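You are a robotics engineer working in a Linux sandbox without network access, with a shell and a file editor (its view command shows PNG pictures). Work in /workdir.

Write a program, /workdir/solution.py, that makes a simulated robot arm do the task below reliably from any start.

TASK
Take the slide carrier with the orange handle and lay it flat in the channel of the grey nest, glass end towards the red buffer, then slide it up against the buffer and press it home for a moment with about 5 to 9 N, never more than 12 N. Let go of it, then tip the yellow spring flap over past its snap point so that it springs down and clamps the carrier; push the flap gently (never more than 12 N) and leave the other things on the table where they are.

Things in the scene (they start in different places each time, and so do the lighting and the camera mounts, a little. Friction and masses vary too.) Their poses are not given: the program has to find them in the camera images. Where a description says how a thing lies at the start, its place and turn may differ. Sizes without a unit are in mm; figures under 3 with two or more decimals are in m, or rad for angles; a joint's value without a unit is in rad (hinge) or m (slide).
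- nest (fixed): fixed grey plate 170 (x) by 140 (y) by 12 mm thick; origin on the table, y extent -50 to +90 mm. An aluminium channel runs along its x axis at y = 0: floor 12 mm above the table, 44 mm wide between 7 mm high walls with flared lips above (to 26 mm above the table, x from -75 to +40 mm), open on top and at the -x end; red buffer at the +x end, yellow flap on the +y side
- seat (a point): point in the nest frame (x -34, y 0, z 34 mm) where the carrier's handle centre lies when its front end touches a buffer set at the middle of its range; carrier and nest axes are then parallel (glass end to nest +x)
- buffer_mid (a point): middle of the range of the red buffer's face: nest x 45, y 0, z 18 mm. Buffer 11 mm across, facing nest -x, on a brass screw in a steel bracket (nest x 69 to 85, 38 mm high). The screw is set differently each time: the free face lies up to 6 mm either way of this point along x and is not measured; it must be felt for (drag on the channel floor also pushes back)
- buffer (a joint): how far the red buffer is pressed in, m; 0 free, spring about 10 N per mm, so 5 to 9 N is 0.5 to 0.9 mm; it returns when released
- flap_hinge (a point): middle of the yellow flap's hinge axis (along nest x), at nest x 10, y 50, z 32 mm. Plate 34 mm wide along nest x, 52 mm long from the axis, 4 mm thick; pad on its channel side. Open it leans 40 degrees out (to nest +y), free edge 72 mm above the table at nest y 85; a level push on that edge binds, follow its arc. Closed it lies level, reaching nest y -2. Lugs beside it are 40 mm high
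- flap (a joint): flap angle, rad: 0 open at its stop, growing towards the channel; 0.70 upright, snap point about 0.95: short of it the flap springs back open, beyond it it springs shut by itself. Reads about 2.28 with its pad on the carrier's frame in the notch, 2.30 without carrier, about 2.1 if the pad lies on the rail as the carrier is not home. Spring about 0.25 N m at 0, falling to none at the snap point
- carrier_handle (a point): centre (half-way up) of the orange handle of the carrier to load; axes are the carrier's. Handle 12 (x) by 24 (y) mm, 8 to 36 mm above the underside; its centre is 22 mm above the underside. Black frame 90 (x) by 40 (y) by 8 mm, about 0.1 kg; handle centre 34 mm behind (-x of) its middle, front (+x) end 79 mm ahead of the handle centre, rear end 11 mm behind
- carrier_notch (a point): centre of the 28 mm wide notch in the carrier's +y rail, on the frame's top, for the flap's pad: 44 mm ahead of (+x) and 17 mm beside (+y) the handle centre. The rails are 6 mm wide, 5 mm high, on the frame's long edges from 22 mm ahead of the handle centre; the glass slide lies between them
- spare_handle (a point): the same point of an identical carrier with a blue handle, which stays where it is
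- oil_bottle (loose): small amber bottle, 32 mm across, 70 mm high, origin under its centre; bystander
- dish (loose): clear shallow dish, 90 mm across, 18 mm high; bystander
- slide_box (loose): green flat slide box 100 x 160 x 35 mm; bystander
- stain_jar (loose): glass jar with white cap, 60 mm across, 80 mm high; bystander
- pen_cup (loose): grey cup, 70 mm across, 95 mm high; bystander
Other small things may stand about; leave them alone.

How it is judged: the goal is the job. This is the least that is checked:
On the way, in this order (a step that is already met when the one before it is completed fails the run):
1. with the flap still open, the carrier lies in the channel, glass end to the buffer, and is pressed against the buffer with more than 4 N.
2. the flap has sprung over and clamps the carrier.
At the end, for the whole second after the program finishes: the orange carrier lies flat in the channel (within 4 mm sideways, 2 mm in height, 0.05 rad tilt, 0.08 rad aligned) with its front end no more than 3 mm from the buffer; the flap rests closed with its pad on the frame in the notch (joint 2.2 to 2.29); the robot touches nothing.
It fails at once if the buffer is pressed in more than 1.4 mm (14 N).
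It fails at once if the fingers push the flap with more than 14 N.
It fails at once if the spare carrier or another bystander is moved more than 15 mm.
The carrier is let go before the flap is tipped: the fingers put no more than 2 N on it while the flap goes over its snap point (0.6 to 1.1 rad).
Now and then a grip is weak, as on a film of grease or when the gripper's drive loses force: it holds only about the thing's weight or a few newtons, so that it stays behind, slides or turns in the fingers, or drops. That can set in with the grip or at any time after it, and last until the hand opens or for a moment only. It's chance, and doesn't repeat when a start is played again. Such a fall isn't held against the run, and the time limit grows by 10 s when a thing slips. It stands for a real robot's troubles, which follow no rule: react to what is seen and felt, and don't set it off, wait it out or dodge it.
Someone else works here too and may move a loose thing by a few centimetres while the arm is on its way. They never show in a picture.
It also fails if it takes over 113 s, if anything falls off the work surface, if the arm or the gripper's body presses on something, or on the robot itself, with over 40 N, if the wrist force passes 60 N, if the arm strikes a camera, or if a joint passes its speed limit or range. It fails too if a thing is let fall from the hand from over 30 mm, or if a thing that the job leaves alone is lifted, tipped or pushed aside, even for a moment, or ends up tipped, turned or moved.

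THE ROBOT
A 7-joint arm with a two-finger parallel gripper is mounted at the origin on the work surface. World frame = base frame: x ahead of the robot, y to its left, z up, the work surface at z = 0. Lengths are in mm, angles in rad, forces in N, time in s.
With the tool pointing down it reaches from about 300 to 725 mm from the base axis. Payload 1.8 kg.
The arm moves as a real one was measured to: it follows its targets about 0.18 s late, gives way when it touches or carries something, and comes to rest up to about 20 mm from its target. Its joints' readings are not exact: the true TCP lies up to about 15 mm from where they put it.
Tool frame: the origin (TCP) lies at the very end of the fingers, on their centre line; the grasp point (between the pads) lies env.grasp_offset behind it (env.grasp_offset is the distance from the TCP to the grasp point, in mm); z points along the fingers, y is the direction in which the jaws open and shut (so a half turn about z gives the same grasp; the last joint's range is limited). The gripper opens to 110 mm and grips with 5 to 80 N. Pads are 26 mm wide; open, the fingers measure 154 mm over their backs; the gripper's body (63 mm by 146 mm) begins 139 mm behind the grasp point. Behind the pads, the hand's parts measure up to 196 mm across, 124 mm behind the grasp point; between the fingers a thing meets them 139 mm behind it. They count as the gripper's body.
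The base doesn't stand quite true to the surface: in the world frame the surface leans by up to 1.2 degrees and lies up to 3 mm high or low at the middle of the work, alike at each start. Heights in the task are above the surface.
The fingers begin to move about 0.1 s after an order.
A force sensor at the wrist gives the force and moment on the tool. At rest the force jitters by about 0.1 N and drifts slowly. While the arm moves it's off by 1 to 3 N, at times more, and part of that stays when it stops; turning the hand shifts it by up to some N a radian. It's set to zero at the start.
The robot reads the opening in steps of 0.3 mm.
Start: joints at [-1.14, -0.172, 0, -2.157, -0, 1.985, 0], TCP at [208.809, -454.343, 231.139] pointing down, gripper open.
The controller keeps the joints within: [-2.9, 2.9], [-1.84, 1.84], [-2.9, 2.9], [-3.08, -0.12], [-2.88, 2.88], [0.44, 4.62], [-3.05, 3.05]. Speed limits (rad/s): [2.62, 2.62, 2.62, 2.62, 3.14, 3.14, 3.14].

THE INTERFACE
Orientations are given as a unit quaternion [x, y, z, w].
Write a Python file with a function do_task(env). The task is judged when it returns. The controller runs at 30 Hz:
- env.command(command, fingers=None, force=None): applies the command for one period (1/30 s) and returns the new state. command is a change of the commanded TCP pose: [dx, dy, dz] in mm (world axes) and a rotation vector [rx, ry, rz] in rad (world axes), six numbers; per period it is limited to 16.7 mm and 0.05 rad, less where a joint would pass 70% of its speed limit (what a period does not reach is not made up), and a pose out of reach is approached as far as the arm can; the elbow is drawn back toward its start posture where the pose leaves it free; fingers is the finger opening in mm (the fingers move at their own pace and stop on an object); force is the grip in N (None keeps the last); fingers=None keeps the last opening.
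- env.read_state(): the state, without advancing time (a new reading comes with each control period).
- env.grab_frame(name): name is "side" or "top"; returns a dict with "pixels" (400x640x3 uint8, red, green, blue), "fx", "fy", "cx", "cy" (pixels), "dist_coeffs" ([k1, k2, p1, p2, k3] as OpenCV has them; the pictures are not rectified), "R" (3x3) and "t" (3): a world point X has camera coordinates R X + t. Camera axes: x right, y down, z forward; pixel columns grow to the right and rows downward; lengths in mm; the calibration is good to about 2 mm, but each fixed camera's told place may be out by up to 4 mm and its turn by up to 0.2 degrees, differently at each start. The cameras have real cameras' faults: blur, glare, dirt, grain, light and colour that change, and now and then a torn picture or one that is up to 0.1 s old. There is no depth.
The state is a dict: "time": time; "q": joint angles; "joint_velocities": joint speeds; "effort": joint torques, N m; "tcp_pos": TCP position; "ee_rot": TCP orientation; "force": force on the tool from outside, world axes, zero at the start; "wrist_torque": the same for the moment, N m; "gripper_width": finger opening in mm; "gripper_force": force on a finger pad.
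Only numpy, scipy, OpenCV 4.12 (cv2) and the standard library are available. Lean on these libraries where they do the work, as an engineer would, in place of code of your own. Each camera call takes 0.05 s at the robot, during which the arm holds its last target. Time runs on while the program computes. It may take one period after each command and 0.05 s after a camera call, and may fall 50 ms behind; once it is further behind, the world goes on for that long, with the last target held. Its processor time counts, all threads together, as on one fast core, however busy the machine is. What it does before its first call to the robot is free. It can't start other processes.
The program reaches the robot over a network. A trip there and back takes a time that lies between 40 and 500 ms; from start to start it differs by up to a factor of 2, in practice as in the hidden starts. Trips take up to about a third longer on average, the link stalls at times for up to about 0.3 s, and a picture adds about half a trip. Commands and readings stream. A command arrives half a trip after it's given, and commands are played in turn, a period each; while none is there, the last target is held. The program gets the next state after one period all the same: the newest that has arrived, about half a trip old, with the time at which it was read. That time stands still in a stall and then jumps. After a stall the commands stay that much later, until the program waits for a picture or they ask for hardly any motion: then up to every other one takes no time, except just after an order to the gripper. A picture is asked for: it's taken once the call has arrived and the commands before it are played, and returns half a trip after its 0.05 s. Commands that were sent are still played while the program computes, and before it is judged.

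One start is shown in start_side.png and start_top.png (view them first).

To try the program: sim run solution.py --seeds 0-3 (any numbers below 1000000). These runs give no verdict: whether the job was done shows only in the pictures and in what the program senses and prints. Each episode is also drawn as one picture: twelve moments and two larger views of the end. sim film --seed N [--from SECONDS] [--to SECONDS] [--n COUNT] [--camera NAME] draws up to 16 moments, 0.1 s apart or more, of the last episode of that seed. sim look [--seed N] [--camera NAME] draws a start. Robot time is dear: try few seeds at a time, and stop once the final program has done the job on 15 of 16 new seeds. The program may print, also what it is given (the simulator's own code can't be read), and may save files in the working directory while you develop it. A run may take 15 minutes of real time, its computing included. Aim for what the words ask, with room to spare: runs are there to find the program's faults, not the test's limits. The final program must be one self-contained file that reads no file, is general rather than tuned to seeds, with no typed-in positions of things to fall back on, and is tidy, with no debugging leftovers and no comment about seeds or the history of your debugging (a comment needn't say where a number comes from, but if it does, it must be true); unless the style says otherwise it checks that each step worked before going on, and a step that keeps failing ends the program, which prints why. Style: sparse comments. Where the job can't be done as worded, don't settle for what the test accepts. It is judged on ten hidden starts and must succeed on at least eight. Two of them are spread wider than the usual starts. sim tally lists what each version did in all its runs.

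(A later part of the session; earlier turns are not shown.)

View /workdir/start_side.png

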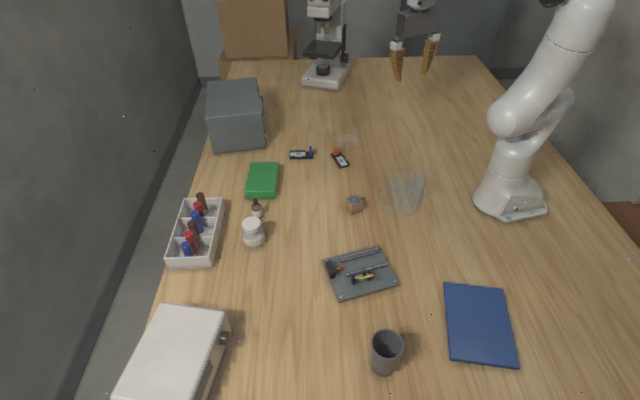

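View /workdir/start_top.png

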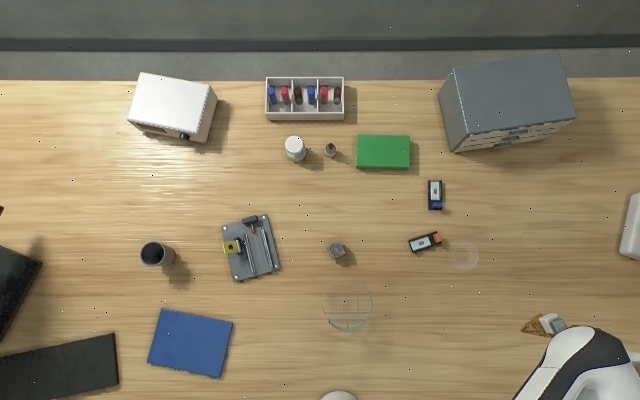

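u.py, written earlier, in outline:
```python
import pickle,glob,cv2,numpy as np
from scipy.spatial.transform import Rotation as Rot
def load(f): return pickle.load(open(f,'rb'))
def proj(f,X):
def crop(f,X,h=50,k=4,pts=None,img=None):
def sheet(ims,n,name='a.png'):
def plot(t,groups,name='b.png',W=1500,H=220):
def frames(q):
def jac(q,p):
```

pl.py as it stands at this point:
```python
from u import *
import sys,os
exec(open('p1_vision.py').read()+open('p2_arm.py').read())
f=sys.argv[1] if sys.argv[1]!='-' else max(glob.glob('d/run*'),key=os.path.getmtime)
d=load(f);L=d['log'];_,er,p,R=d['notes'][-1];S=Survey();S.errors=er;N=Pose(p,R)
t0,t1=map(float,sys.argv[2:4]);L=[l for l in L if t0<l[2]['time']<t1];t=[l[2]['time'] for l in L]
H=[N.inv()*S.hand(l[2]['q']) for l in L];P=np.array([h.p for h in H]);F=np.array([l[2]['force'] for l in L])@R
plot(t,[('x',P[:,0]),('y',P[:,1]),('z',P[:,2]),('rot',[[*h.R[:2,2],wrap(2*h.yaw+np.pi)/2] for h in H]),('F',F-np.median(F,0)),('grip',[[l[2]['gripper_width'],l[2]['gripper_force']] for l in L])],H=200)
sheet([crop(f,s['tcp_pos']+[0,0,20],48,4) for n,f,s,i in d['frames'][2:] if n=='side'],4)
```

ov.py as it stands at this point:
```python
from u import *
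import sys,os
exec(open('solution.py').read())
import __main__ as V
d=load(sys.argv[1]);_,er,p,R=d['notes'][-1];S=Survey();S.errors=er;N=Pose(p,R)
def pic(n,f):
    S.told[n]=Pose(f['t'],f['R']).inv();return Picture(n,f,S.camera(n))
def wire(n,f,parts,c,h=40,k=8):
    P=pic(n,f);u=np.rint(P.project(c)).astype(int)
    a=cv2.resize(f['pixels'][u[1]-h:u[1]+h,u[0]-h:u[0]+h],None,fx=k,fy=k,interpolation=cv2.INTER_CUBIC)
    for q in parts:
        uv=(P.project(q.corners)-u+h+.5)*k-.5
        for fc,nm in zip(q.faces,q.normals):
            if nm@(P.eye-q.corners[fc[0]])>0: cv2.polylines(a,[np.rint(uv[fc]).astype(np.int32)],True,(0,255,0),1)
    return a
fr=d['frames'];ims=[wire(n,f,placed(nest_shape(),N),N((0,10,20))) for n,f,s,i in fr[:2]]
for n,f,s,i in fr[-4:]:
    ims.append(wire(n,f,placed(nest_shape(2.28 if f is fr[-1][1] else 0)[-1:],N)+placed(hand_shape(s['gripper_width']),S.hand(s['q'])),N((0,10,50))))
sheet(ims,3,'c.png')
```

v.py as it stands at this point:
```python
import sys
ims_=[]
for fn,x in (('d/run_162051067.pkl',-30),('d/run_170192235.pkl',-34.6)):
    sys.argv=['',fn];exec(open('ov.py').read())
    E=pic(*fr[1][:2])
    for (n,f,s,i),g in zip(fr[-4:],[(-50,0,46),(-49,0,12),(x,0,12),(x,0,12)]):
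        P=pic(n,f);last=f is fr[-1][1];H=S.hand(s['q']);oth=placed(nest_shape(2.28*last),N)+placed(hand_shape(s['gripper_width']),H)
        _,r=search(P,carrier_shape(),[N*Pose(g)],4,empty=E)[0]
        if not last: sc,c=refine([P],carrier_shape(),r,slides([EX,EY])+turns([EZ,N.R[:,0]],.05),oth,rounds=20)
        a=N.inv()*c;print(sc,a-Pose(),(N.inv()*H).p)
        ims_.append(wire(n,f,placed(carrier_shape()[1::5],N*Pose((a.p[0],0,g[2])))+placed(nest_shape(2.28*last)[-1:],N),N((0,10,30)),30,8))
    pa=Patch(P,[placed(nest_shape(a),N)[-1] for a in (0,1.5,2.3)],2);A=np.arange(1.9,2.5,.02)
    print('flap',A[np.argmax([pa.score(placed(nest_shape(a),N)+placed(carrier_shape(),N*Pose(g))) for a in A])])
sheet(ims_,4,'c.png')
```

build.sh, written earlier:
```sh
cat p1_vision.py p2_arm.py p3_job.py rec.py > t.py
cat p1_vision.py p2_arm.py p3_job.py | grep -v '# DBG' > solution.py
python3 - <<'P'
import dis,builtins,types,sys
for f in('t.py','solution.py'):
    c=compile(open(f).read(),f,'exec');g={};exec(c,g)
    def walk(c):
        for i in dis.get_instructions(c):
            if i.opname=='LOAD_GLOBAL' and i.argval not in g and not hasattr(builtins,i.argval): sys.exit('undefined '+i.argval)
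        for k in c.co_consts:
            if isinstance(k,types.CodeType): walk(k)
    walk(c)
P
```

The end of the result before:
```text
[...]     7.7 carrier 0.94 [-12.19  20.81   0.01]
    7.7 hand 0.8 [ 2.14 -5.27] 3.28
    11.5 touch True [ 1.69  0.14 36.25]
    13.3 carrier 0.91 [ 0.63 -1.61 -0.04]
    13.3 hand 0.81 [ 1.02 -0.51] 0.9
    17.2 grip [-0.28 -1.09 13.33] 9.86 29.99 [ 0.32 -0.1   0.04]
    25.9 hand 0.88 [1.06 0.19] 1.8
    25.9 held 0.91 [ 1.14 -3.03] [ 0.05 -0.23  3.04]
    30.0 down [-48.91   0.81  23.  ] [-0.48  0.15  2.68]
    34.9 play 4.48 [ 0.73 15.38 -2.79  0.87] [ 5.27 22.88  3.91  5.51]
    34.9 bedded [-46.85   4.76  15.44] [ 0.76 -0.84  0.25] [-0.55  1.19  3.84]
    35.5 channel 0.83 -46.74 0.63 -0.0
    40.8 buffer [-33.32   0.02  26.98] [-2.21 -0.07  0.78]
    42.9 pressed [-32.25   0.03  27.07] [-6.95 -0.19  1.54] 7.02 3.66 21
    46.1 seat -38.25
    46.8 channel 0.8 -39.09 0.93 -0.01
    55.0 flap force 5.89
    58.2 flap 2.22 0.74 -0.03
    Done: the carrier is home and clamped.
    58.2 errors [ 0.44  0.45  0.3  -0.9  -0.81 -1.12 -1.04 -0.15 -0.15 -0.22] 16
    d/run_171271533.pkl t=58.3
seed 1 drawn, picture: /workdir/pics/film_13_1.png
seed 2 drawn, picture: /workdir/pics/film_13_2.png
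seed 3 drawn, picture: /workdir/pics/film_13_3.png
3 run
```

```bash
cd /workdir; sed -i 's/0.95, 2.17/0.95, 2.15/' p3_job.py; sh build.sh && sim run t.py --seeds 4-8
```

```bash
cd /workdir; cat > torn.py <<'E'
from u import *
ims=[];N=0
for fn in sorted(glob.glob('d/run*')):
    fr=[f['pixels'] for n,f,s,i in load(fn)['frames'] if n=='side']
    g=[cv2.GaussianBlur(f.astype(np.float32).mean(2)[:,:240],(0,0),1) for f in fr];g=np.array([x/x.mean() for x in g]);m=np.median(g,0)
    G=lambda x:np.diff(x,axis=1)
    c=np.array([[np.corrcoef(G(x[r:r+20]).ravel(),G(m[r:r+20]).ravel())[0,1] for r in range(0,400,20)] for x in g]).min(1);N+=len(c)
    print(fn,c)
    ims+=[f for f,k in zip(fr,c) if k<np.median(c)-.25]
print(N,len(ims))
if ims: sheet(ims[:4],2)
E
python3 torn.py
```

```text
seed 4: ran (51.53 s, 2.56 s of it while the program computed)
  peaks (forces smoothed over 0.04 s; joint_speed as a share of its limit): {'wrist_N': 7.76, 'joint_speed': 0.31}
  printed:
    0.7 nest [  0.78 558.28  71.79  -0.25] [  0.88 562.41  79.36  -0.26]
    0.7 carrier [   0.88  517.65 -189.78    0.23] [   0.86  523.41 -179.96    0.2 ]
    7.7 carrier 0.84 [-0.35  0.33 -0.  ]
    7.7 hand 0.84 [ 5.18 -6.98] 3.26
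    11.5 touch True [ 0.16  0.16 34.64]
    12.8 carrier 0.84 [ 0.39 -1.23  0.02]
    12.8 hand 0.81 [ 0.33 -0.67] -1.06
    15.8 grip [ 0.45  0.25 12.99] 9.86 30.0 [-0.22 -0.24  0.58]
    20.7 hand 0.82 [1.37 0.92] 0.75
    20.7 held 0.92 [ 0.09 -0.72] [-0.02 -0.23  0.31]
    24.3 down [-48.56   0.12  20.19] [-0.83  0.45  2.52]
    29.0 play 3.92 [ 0.13 13.36 -1.37 -0.42] [ 5.88 20.15  5.18  5.88]
    29.0 bedded [-46.78   1.8   13.43] [-0.17 -1.21  0.19] [-0.58  1.07  3.81]
    29.5 channel 0.8 -46.28 -0.74 0.04
    34.7 buffer [-27.37   0.27  26.93] [-2.33 -0.17  1.71]
    36.5 pressed [-26.32   0.33  27.05] [-7.19 -0.16  2.6 ] 7.39 3.58 21
    39.5 seat -32.32
    39.9 channel 0.81 -31.81 -1.17 0.0
    48.0 flap force 5.99
    50.0 flap 2.28 0.87 0.27
    Done: the carrier is home and clamped.
    50.0 errors [ 0.47  0.27  0.57 -1.26 -0.1  -0.91 -0.23  0.06 -0.62 -0.14] 12
    d/run_173188446.pkl t=50.1
seed 5: ran (50.72 s, 2.56 s of it while the program computed)
  peaks (forces smoothed over 0.04 s; joint_speed as a share of its limit): {'wrist_N': 7.51, 'joint_speed': 0.24}
  printed:
    0.8 nest [  0.76 518.    62.16  -0.12] [  0.91 520.48  67.26  -0.13]
    0.8 carrier [   0.85  529.15 -193.72   -0.85] [   0.79  532.56 -188.16   -0.85]
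    7.5 carrier 0.78 [ 0.25 -0.25 -0.  ]
    7.5 hand 0.86 [ 4.29 -6.33] 1.84
    11.7 touch True [-0.06  0.21 34.13]
    13.0 carrier 0.73 [ 0.12 -0.02 -0.  ]
    13.0 hand 0.85 [ 0.61 -0.59] 1.12
    16.1 grip [-0.14  0.75 13.08] 9.86 29.99 [-0.24  0.12  0.46]
    20.9 hand 0.82 [0.36 0.42] 2.38
    20.9 held 0.9 [ 2.24 -1.38] [ 0.07 -0.25 -1.18]
    24.2 down [-48.42   1.02  20.55] [-1.11  0.06  2.78]
    28.9 play 3.94 [ 1.07 13.43 -1.45 -0.05] [ 7.2  20.51  5.01  5.61]
    28.9 bedded [-48.25   4.2   13.47] [ 0.03 -0.79 -0.31] [-0.7   0.45  3.3 ]
    29.5 channel 0.81 -46.3 -1.05 -0.0
    33.7 buffer [-32.78  -0.55  26.82] [-2.27 -0.32  1.4 ]
    35.6 pressed [-31.79  -0.02  26.95] [-6.82 -0.42  2.21] 7.08 3.75 21
    38.7 seat -37.79
    39.3 channel 0.84 -38.05 0.78 -0.02
    47.2 flap force 5.51
    49.2 flap 2.24 0.87 0.31
    Done: the carrier is home and clamped.
    49.2 errors [ 0.41  0.33  0.49 -0.95 -0.4  -1.03 -0.69  0.04 -0.31 -0.14] 12
    d/run_173193629.pkl t=49.3
seed 6: ran (53.8 s, 2.42 s of it while the program computed)
  peaks (forces smoothed over 0.04 s; joint_speed as a share of its limit): {'wrist_N': 7.67, 'joint_speed': 0.45}
  printed:
    0.7 nest [  0.79 548.    17.09  -0.05] [  0.9  549.01  23.83  -0.07]
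    0.7 carrier [   0.91  490.9  -415.64    1.37] [   0.92  492.29 -406.52    1.37]
    7.2 carrier 0.89 [0.4  0.18 0.  ]
    7.2 hand 0.93 [ 4.54 -6.39] 0.79
    10.9 touch True [ 0.05 -0.15 32.24]
    12.2 carrier 0.88 [ 0.7  -0.43  0.02]
    12.2 hand 0.93 [-0.33 -0.24] -1.04
    15.7 grip [-0.23 -1.05 12.84] 9.86 29.99 [-0.06  0.23  1.04]
    21.6 hand 0.8 [2.66 0.34] 0.17
    21.6 held 0.87 [-0.42 -6.9 ] [-0.08 -0.26  6.27]
    24.8 down [-48.64   1.82  19.03] [-0.56 -0.31  2.71]
    29.5 play 4.9 [ 0.87 12.87 -2.58  1.02] [ 6.02 19.01  3.9   6.13]
    29.5 bedded [-47.33   3.62  13.14] [-0.28 -0.88 -0.  ] [0.21 0.29 3.52]
    30.1 channel 0.84 -46.38 -1.2 -0.01
    36.4 buffer [-25.32   0.13  26.76] [-2.2  -0.23  0.79]
    38.2 pressed [-24.19   0.15  26.89] [-7.1  -0.52  1.82] 7.33 3.72 21
    41.2 seat -30.19
    41.7 channel 0.89 -28.36 1.15 0.01
    49.1 flap force 5.44
    52.2 flap 2.26 0.84 0.26
    Done: the carrier is home and clamped.
    52.2 errors [ 0.21 -0.19  0.41 -1.39  0.61 -0.54  0.38  0.13 -0.2  -0.11] 12
    d/run_173244152.pkl t=52.4
seed 7: ran (53.64 s, 2.65 s of it while the program computed)
  peaks (forces smoothed over 0.04 s; joint_speed as a share of its limit): {'wrist_N': 7.19, 'joint_speed': 0.51}
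  printed:
    0.8 nest [  0.81 625.3   86.96  -0.15] [  0.91 628.63  92.33  -0.17]
    0.8 carrier [  0.9  513.83 -60.11   1.07] [  0.93 517.31 -56.95   1.07]
    7.3 carrier 0.94 [-0.23 -0.24 -0.01]
    7.3 hand 0.92 [ 4.99 -4.97] 3.46
    10.8 touch True [ 0.07 -0.17 35.28]
    12.4 carrier 0.91 [ 0.55 -0.03  0.01]
    12.4 hand 0.9 [0.1  0.11] 1.17
    16.2 grip [ 0.63 -0.69 14.02] 10.14 30.0 [-0.51 -0.14  1.02]
    20.5 hand 0.81 [ 1.98 -1.94] 0.86
    20.5 held 0.92 [0.62 0.94] [-0.17 -0.    3.3 ]
    24.9 down [-47.96   2.1   21.41] [-0.87 -0.01  2.55]
    29.7 play 4.06 [ 1.64 14.8  -2.85  0.85] [ 5.8  21.36  3.69  5.26]
    29.7 bedded [-46.35   4.67  15.01] [ 0.12 -1.16  0.44] [-0.42  0.46  3.21]
    30.3 channel 0.87 -44.44 -0.22 -0.04
    35.9 buffer [-31.73  -0.31  26.88] [-2.27 -0.48  1.01]
    37.9 pressed [-30.66  -0.26  27.02] [-6.66 -0.75  1.56] 6.88 3.76 21
    41.0 seat -36.66
    41.5 channel 0.88 -35.52 1.55 -0.0
    49.8 flap force 6.0
    52.1 flap 2.26 0.89 0.26
    Done: the carrier is home and clamped.
    52.1 errors [ 0.88  0.67  0.9  -0.48 -0.49 -1.07 -0.78 -0.11 -0.07 -0.25] 14
    d/run_173228137.pkl t=52.2
seed 8: ran (56.52 s, 2.47 s of it while the program computed)
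  peaks (forces smoothed over 0.04 s; joint_speed as a share of its limit): {'wrist_N': 7.32, 'joint_speed': 0.31}; upsets: ['carrier was moved 16 mm at 4.5 s']
  printed:
    0.8 nest [  0.81 516.92 195.92   0.16] [  0.89 514.59 193.56   0.17]
    0.8 carrier [   0.91  653.7  -166.52   -2.25] [   0.94  652.5  -167.85   -2.26]
    7.4 carrier 0.92 [ 8.63 13.23  0.02]
    7.4 hand 0.89 [ 4.01 -6.22] 0.95
    11.2 touch True [-0.5   0.33 36.33]
    13.0 carrier 0.9 [ 0.05 -0.17 -0.  ]
    13.0 hand 0.88 [ 0.95 -1.57] 1.01
    16.3 grip [-0.46  0.48 13.31] 9.86 30.0 [-0.19 -0.14  0.12]
    22.7 hand 0.84 [1.3  1.69] 1.71
    22.7 held 0.91 [ 2.16 -2.15] [ 0.04 -0.37  2.62]
    26.3 down [-48.45  -2.22  18.68] [-0.92 -0.12  2.8 ]
    31.1 play 4.39 [-2.22 11.53 -1.86  0.  ] [ 3.23 18.62  4.96  5.84]
    31.1 bedded [-48.37   0.19  11.55] [-0.43 -0.75  0.23] [-0.6   0.88  3.39]
    31.7 channel 0.8 -48.32 -1.35 0.01
    38.5 buffer [-24.02   0.72  26.86] [-2.25  0.71  1.01]
    40.5 pressed [-22.95   0.76  26.98] [-6.96  0.65  1.74] 7.04 3.92 21
    43.6 seat -28.95
    44.1 channel 0.79 -29.63 -1.52 0.01
    52.0 flap force 5.94
    55.0 flap 2.26 0.8 0.35
    Done: the carrier is home and clamped.
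    55.0 errors [ 0.15  0.43  0.44 -1.1   0.03 -0.72 -0.33  0.   -0.27 -0.02] 13
    d/run_173558349.pkl t=55.1
seed 4 drawn, picture: /workdir/pics/film_18_4.png
seed 5 drawn, picture: /workdir/pics/film_18_5.png
seed 6 drawn, picture: /workdir/pics/film_18_6.png
seed 7 drawn, picture: /workdir/pics/film_18_7.png
seed 8 drawn, picture: /workdir/pics/film_18_8.png
5 run
```

```text
d/run_162051067.pkl [0.98 0.98 0.98 0.98 0.97 0.98 0.98]
d/run_168859032.pkl [0.99 1.   1.   0.99]
d/run_168863085.pkl [0.98 0.98 0.98 0.98]
d/run_168885395.pkl [0.94 0.94 0.95 0.95]
d/run_170192235.pkl [0.99 0.99 0.99 0.99 0.99 1.   0.99]
d/run_171232027.pkl [0.99 1.   1.   1.   1.   0.99 0.98]
d/run_171248127.pkl [0.97 0.98 0.96 0.97 0.97 0.98 0.98]
d/run_171271533.pkl [0.92 0.93 0.93 0.94 0.93 0.93 0.93]
d/run_173188446.pkl [0.78 0.78 0.76 0.74 0.77 0.77 0.76]
d/run_173193629.pkl [0.97 0.97 0.96 0.97 0.96 0.97 0.96]
d/run_173228137.pkl [0.97 0.98 0.98 0.98 0.98 0.98 0.98]
d/run_173244152.pkl [0.98 0.99 0.99 0.99 0.99 0.99 0.97]
d/run_173558349.pkl [0.97 0.96 0.97 0.97 0.98 0.98 0.97]
d/run_886633224.pkl [0.79 0.78 0.78 0.78 0.76 0.76 0.76 0.78 0.78 0.76 0.77 0.77 0.79 0.78 0.76]
97 0
```

```bash
cd /workdir; python3 pl.py d/run_173244152.pkl 9 32; python3 ov.py d/run_173244152.pkl; sim tally
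```

View /workdir/b.png

View /workdir/c.png

View /workdir/pics/film_18_6.png

```text
version 1, cap.py: 4 runs, on seeds 0-3; peak wrist force 0 N, highest fall 0 mm, largest shift of a thing to be left alone 0 mm
version 2, t.py: 1 runs, on seeds 4; peak wrist force 12 N, highest fall 0 mm, largest shift of a thing to be left alone 0 mm
version 3, t.py: 1 runs, on seeds 0; peak wrist force 9 N, highest fall 0 mm, largest shift of a thing to be left alone 0 mm
version 4, t.py: 3 runs, on seeds 1-3; peak wrist force 5 N, highest fall 0 mm, largest shift of a thing to be left alone 0 mm
version 5, t.py: 1 runs, on seeds 1; peak wrist force 7 N, highest fall 0 mm, largest shift of a thing to be left alone 0 mm
version 6, t.py: 3 runs, on seeds 1-3; peak wrist force 8 N, highest fall 0 mm, largest shift of a thing to be left alone 0 mm
version 7, t.py: 5 runs, on seeds 4-8; peak wrist force 8 N, highest fall 0 mm, largest shift of a thing to be left alone 0 mm
The program as it stands hasn't run.
```

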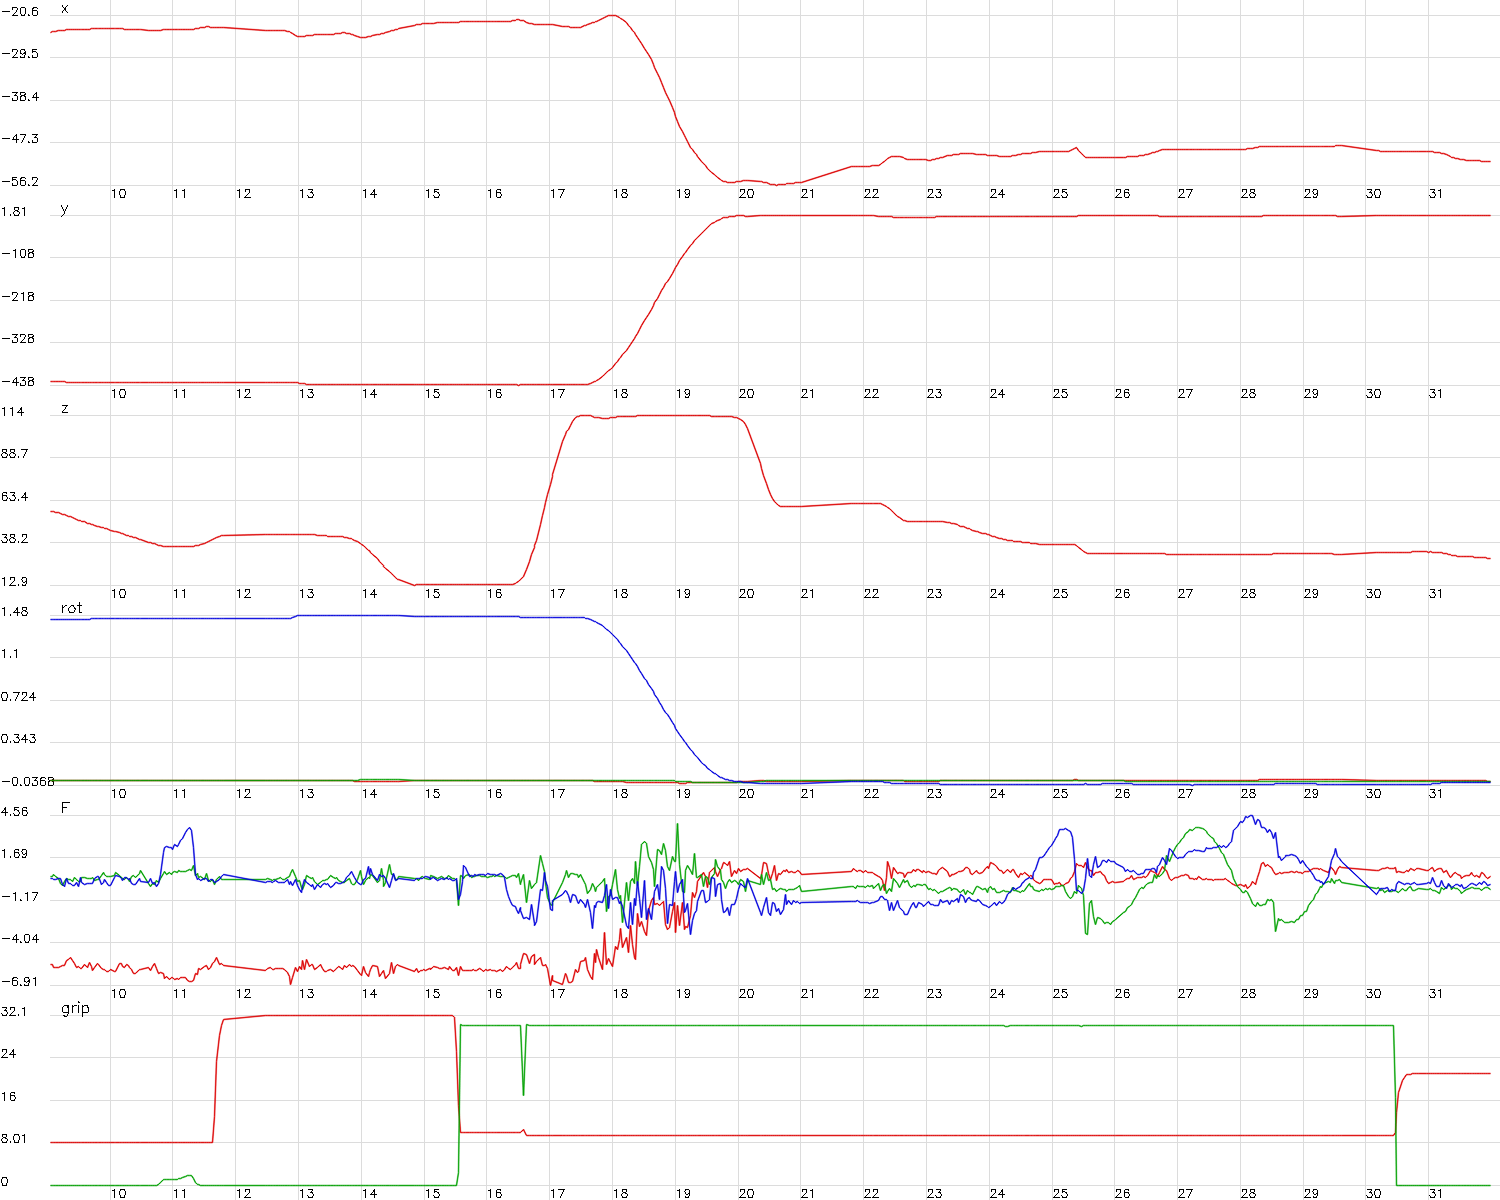

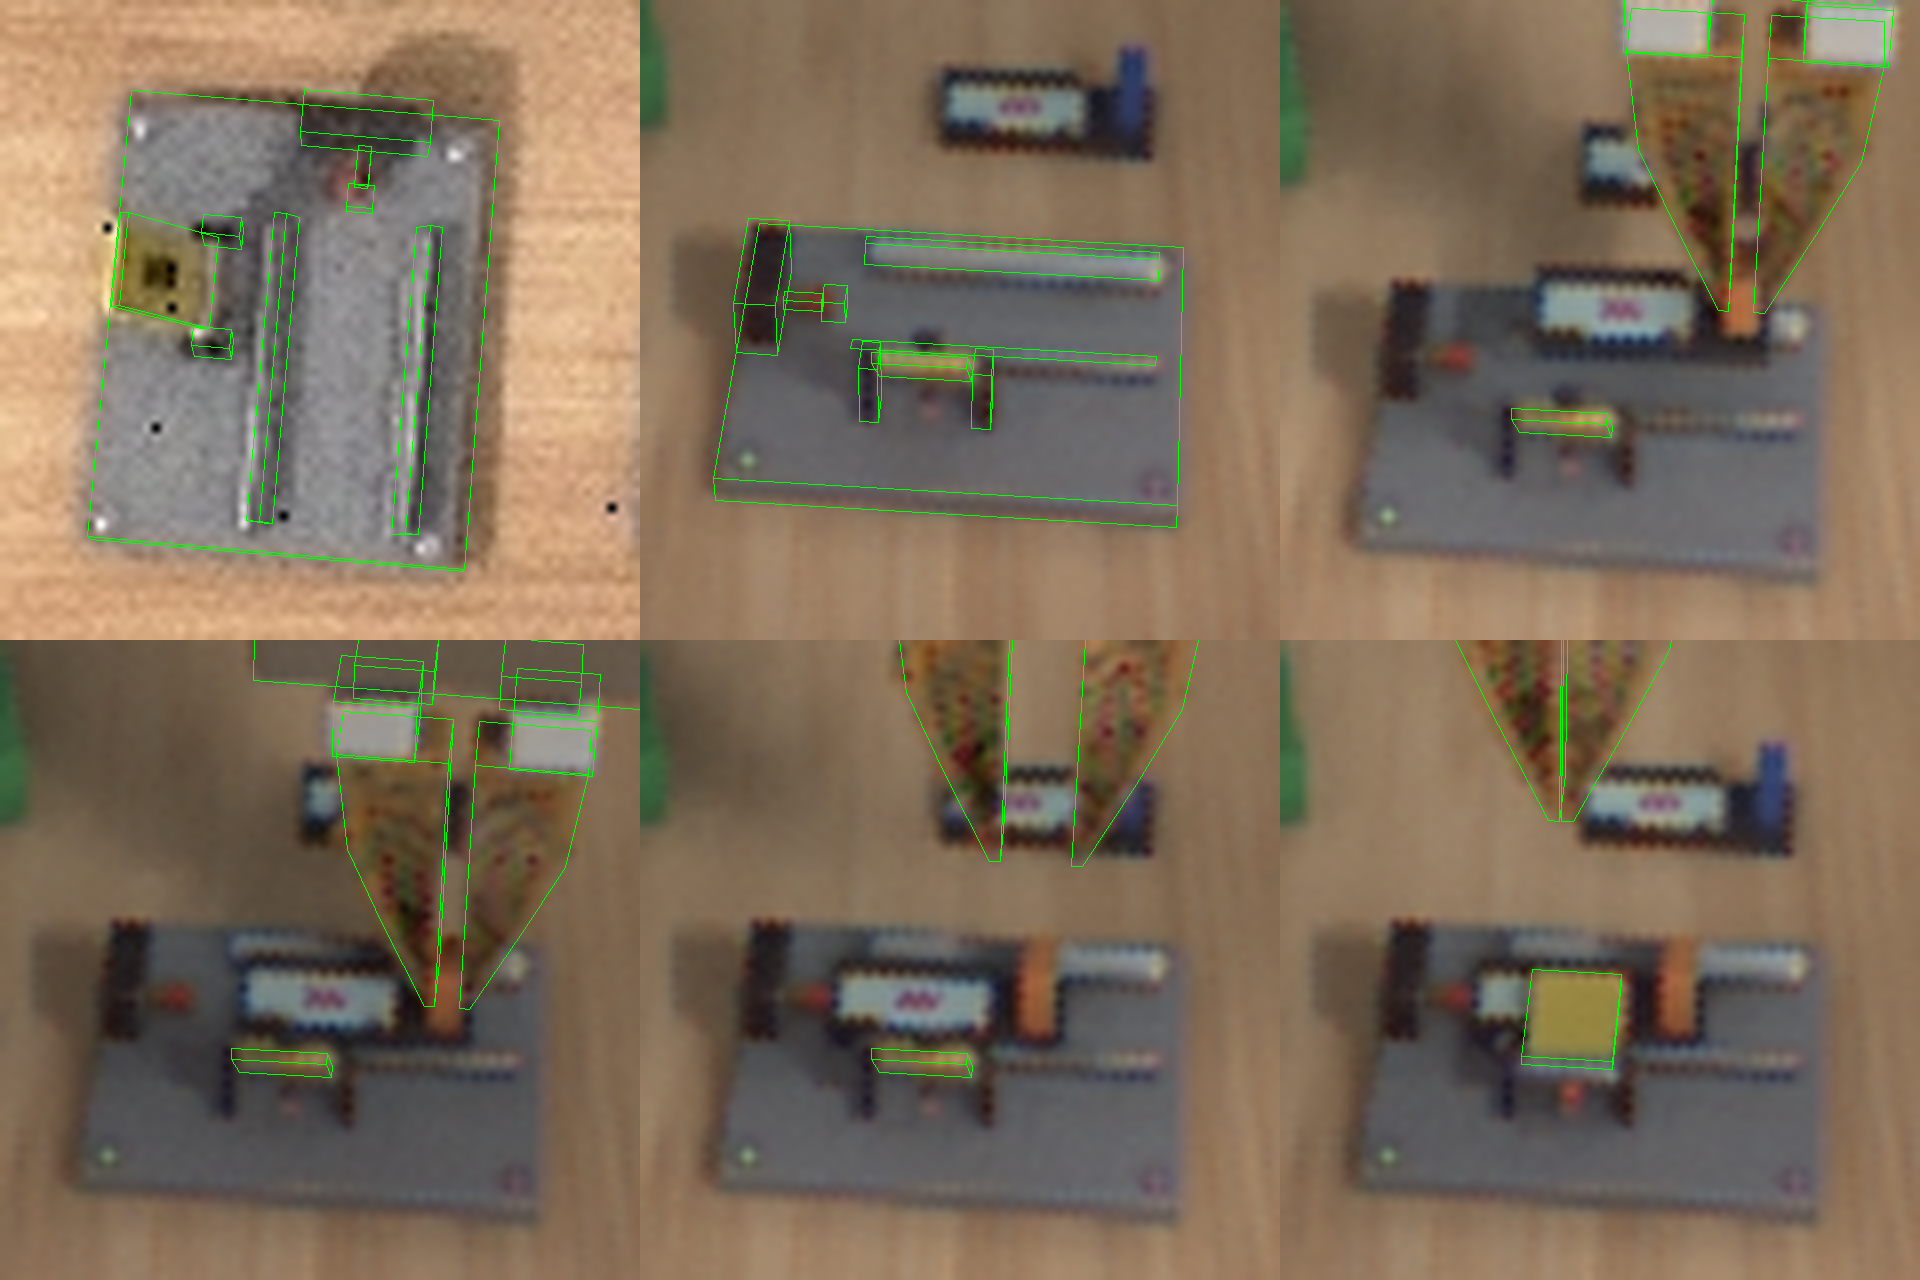

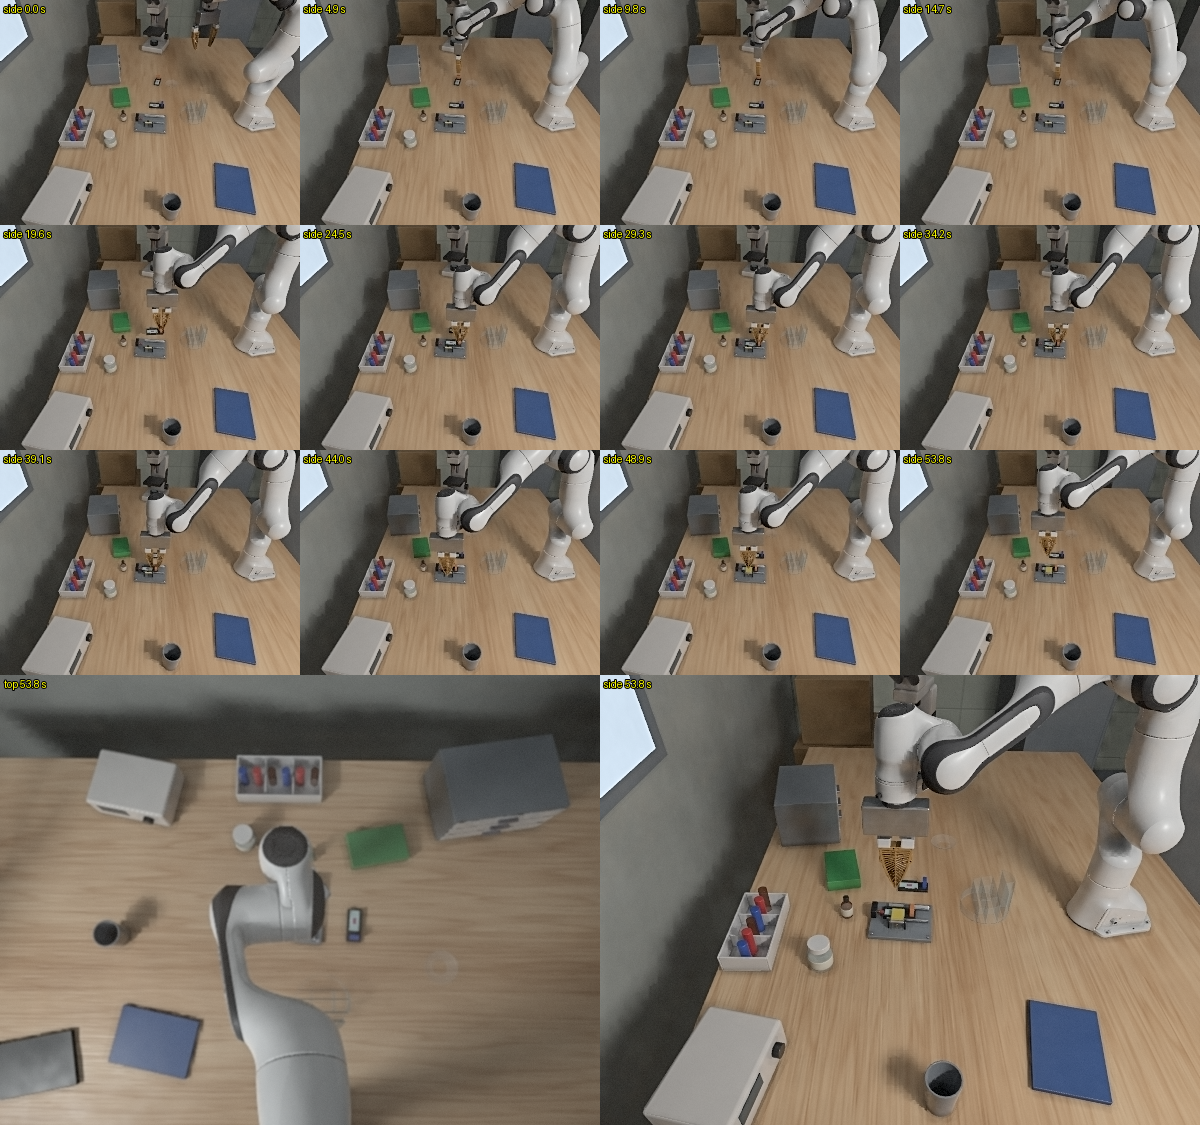

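```bash
cd /workdir; cat > v.py <<'E'
from u import *
exec(open('solution.py').read())
runs=['162051067','171232027','171248127','171271533','173188446','173193629','173244152','173228137','173558349']
g=np.stack(np.meshgrid(np.arange(105,-65,-.25),np.arange(100,-100,-.25))[::-1],-1);acc={};out=[]
for r in runs:
    fr=load('d/run_%s.pkl'%r)['frames'][:2];P=[Picture(n,f,Pose(f['t'],f['R']).inv()) for n,f,_,_ in fr]
    h=find(P,nest_shape());out.append((fr,[(p.p,p.R) for _,p in h]))
    for p,(_,N),f in zip(P,h,fr):
        for z in (13,25):
            uv=p.project(N(np.dstack([g,np.full(g.shape[:2],z)]))).astype(np.float32)
            acc.setdefault((p.name,z),[]).append(cv2.remap(f[1]['pixels'],uv,None,cv2.INTER_LINEAR)/p.wood*WOOD)
pickle.dump(out,open('d/nests.pk','wb'))
ims=[]
for k in (('top',13),('top',25),('side',13)):
    a=np.mean(acc[k],0).clip(0,255).astype(np.uint8)
    for y in (90,22,0,-22,-50): a[::4,int((105-y)*4)]=(0,255,0)
    for x in (85,-85,40,-75): a[int((100-x)*4),::4]=(0,255,0)
    ims.append(a)
sheet(ims,3)
E
OMP_NUM_THREADS=1 python3 v.py
```

View /workdir/a.png

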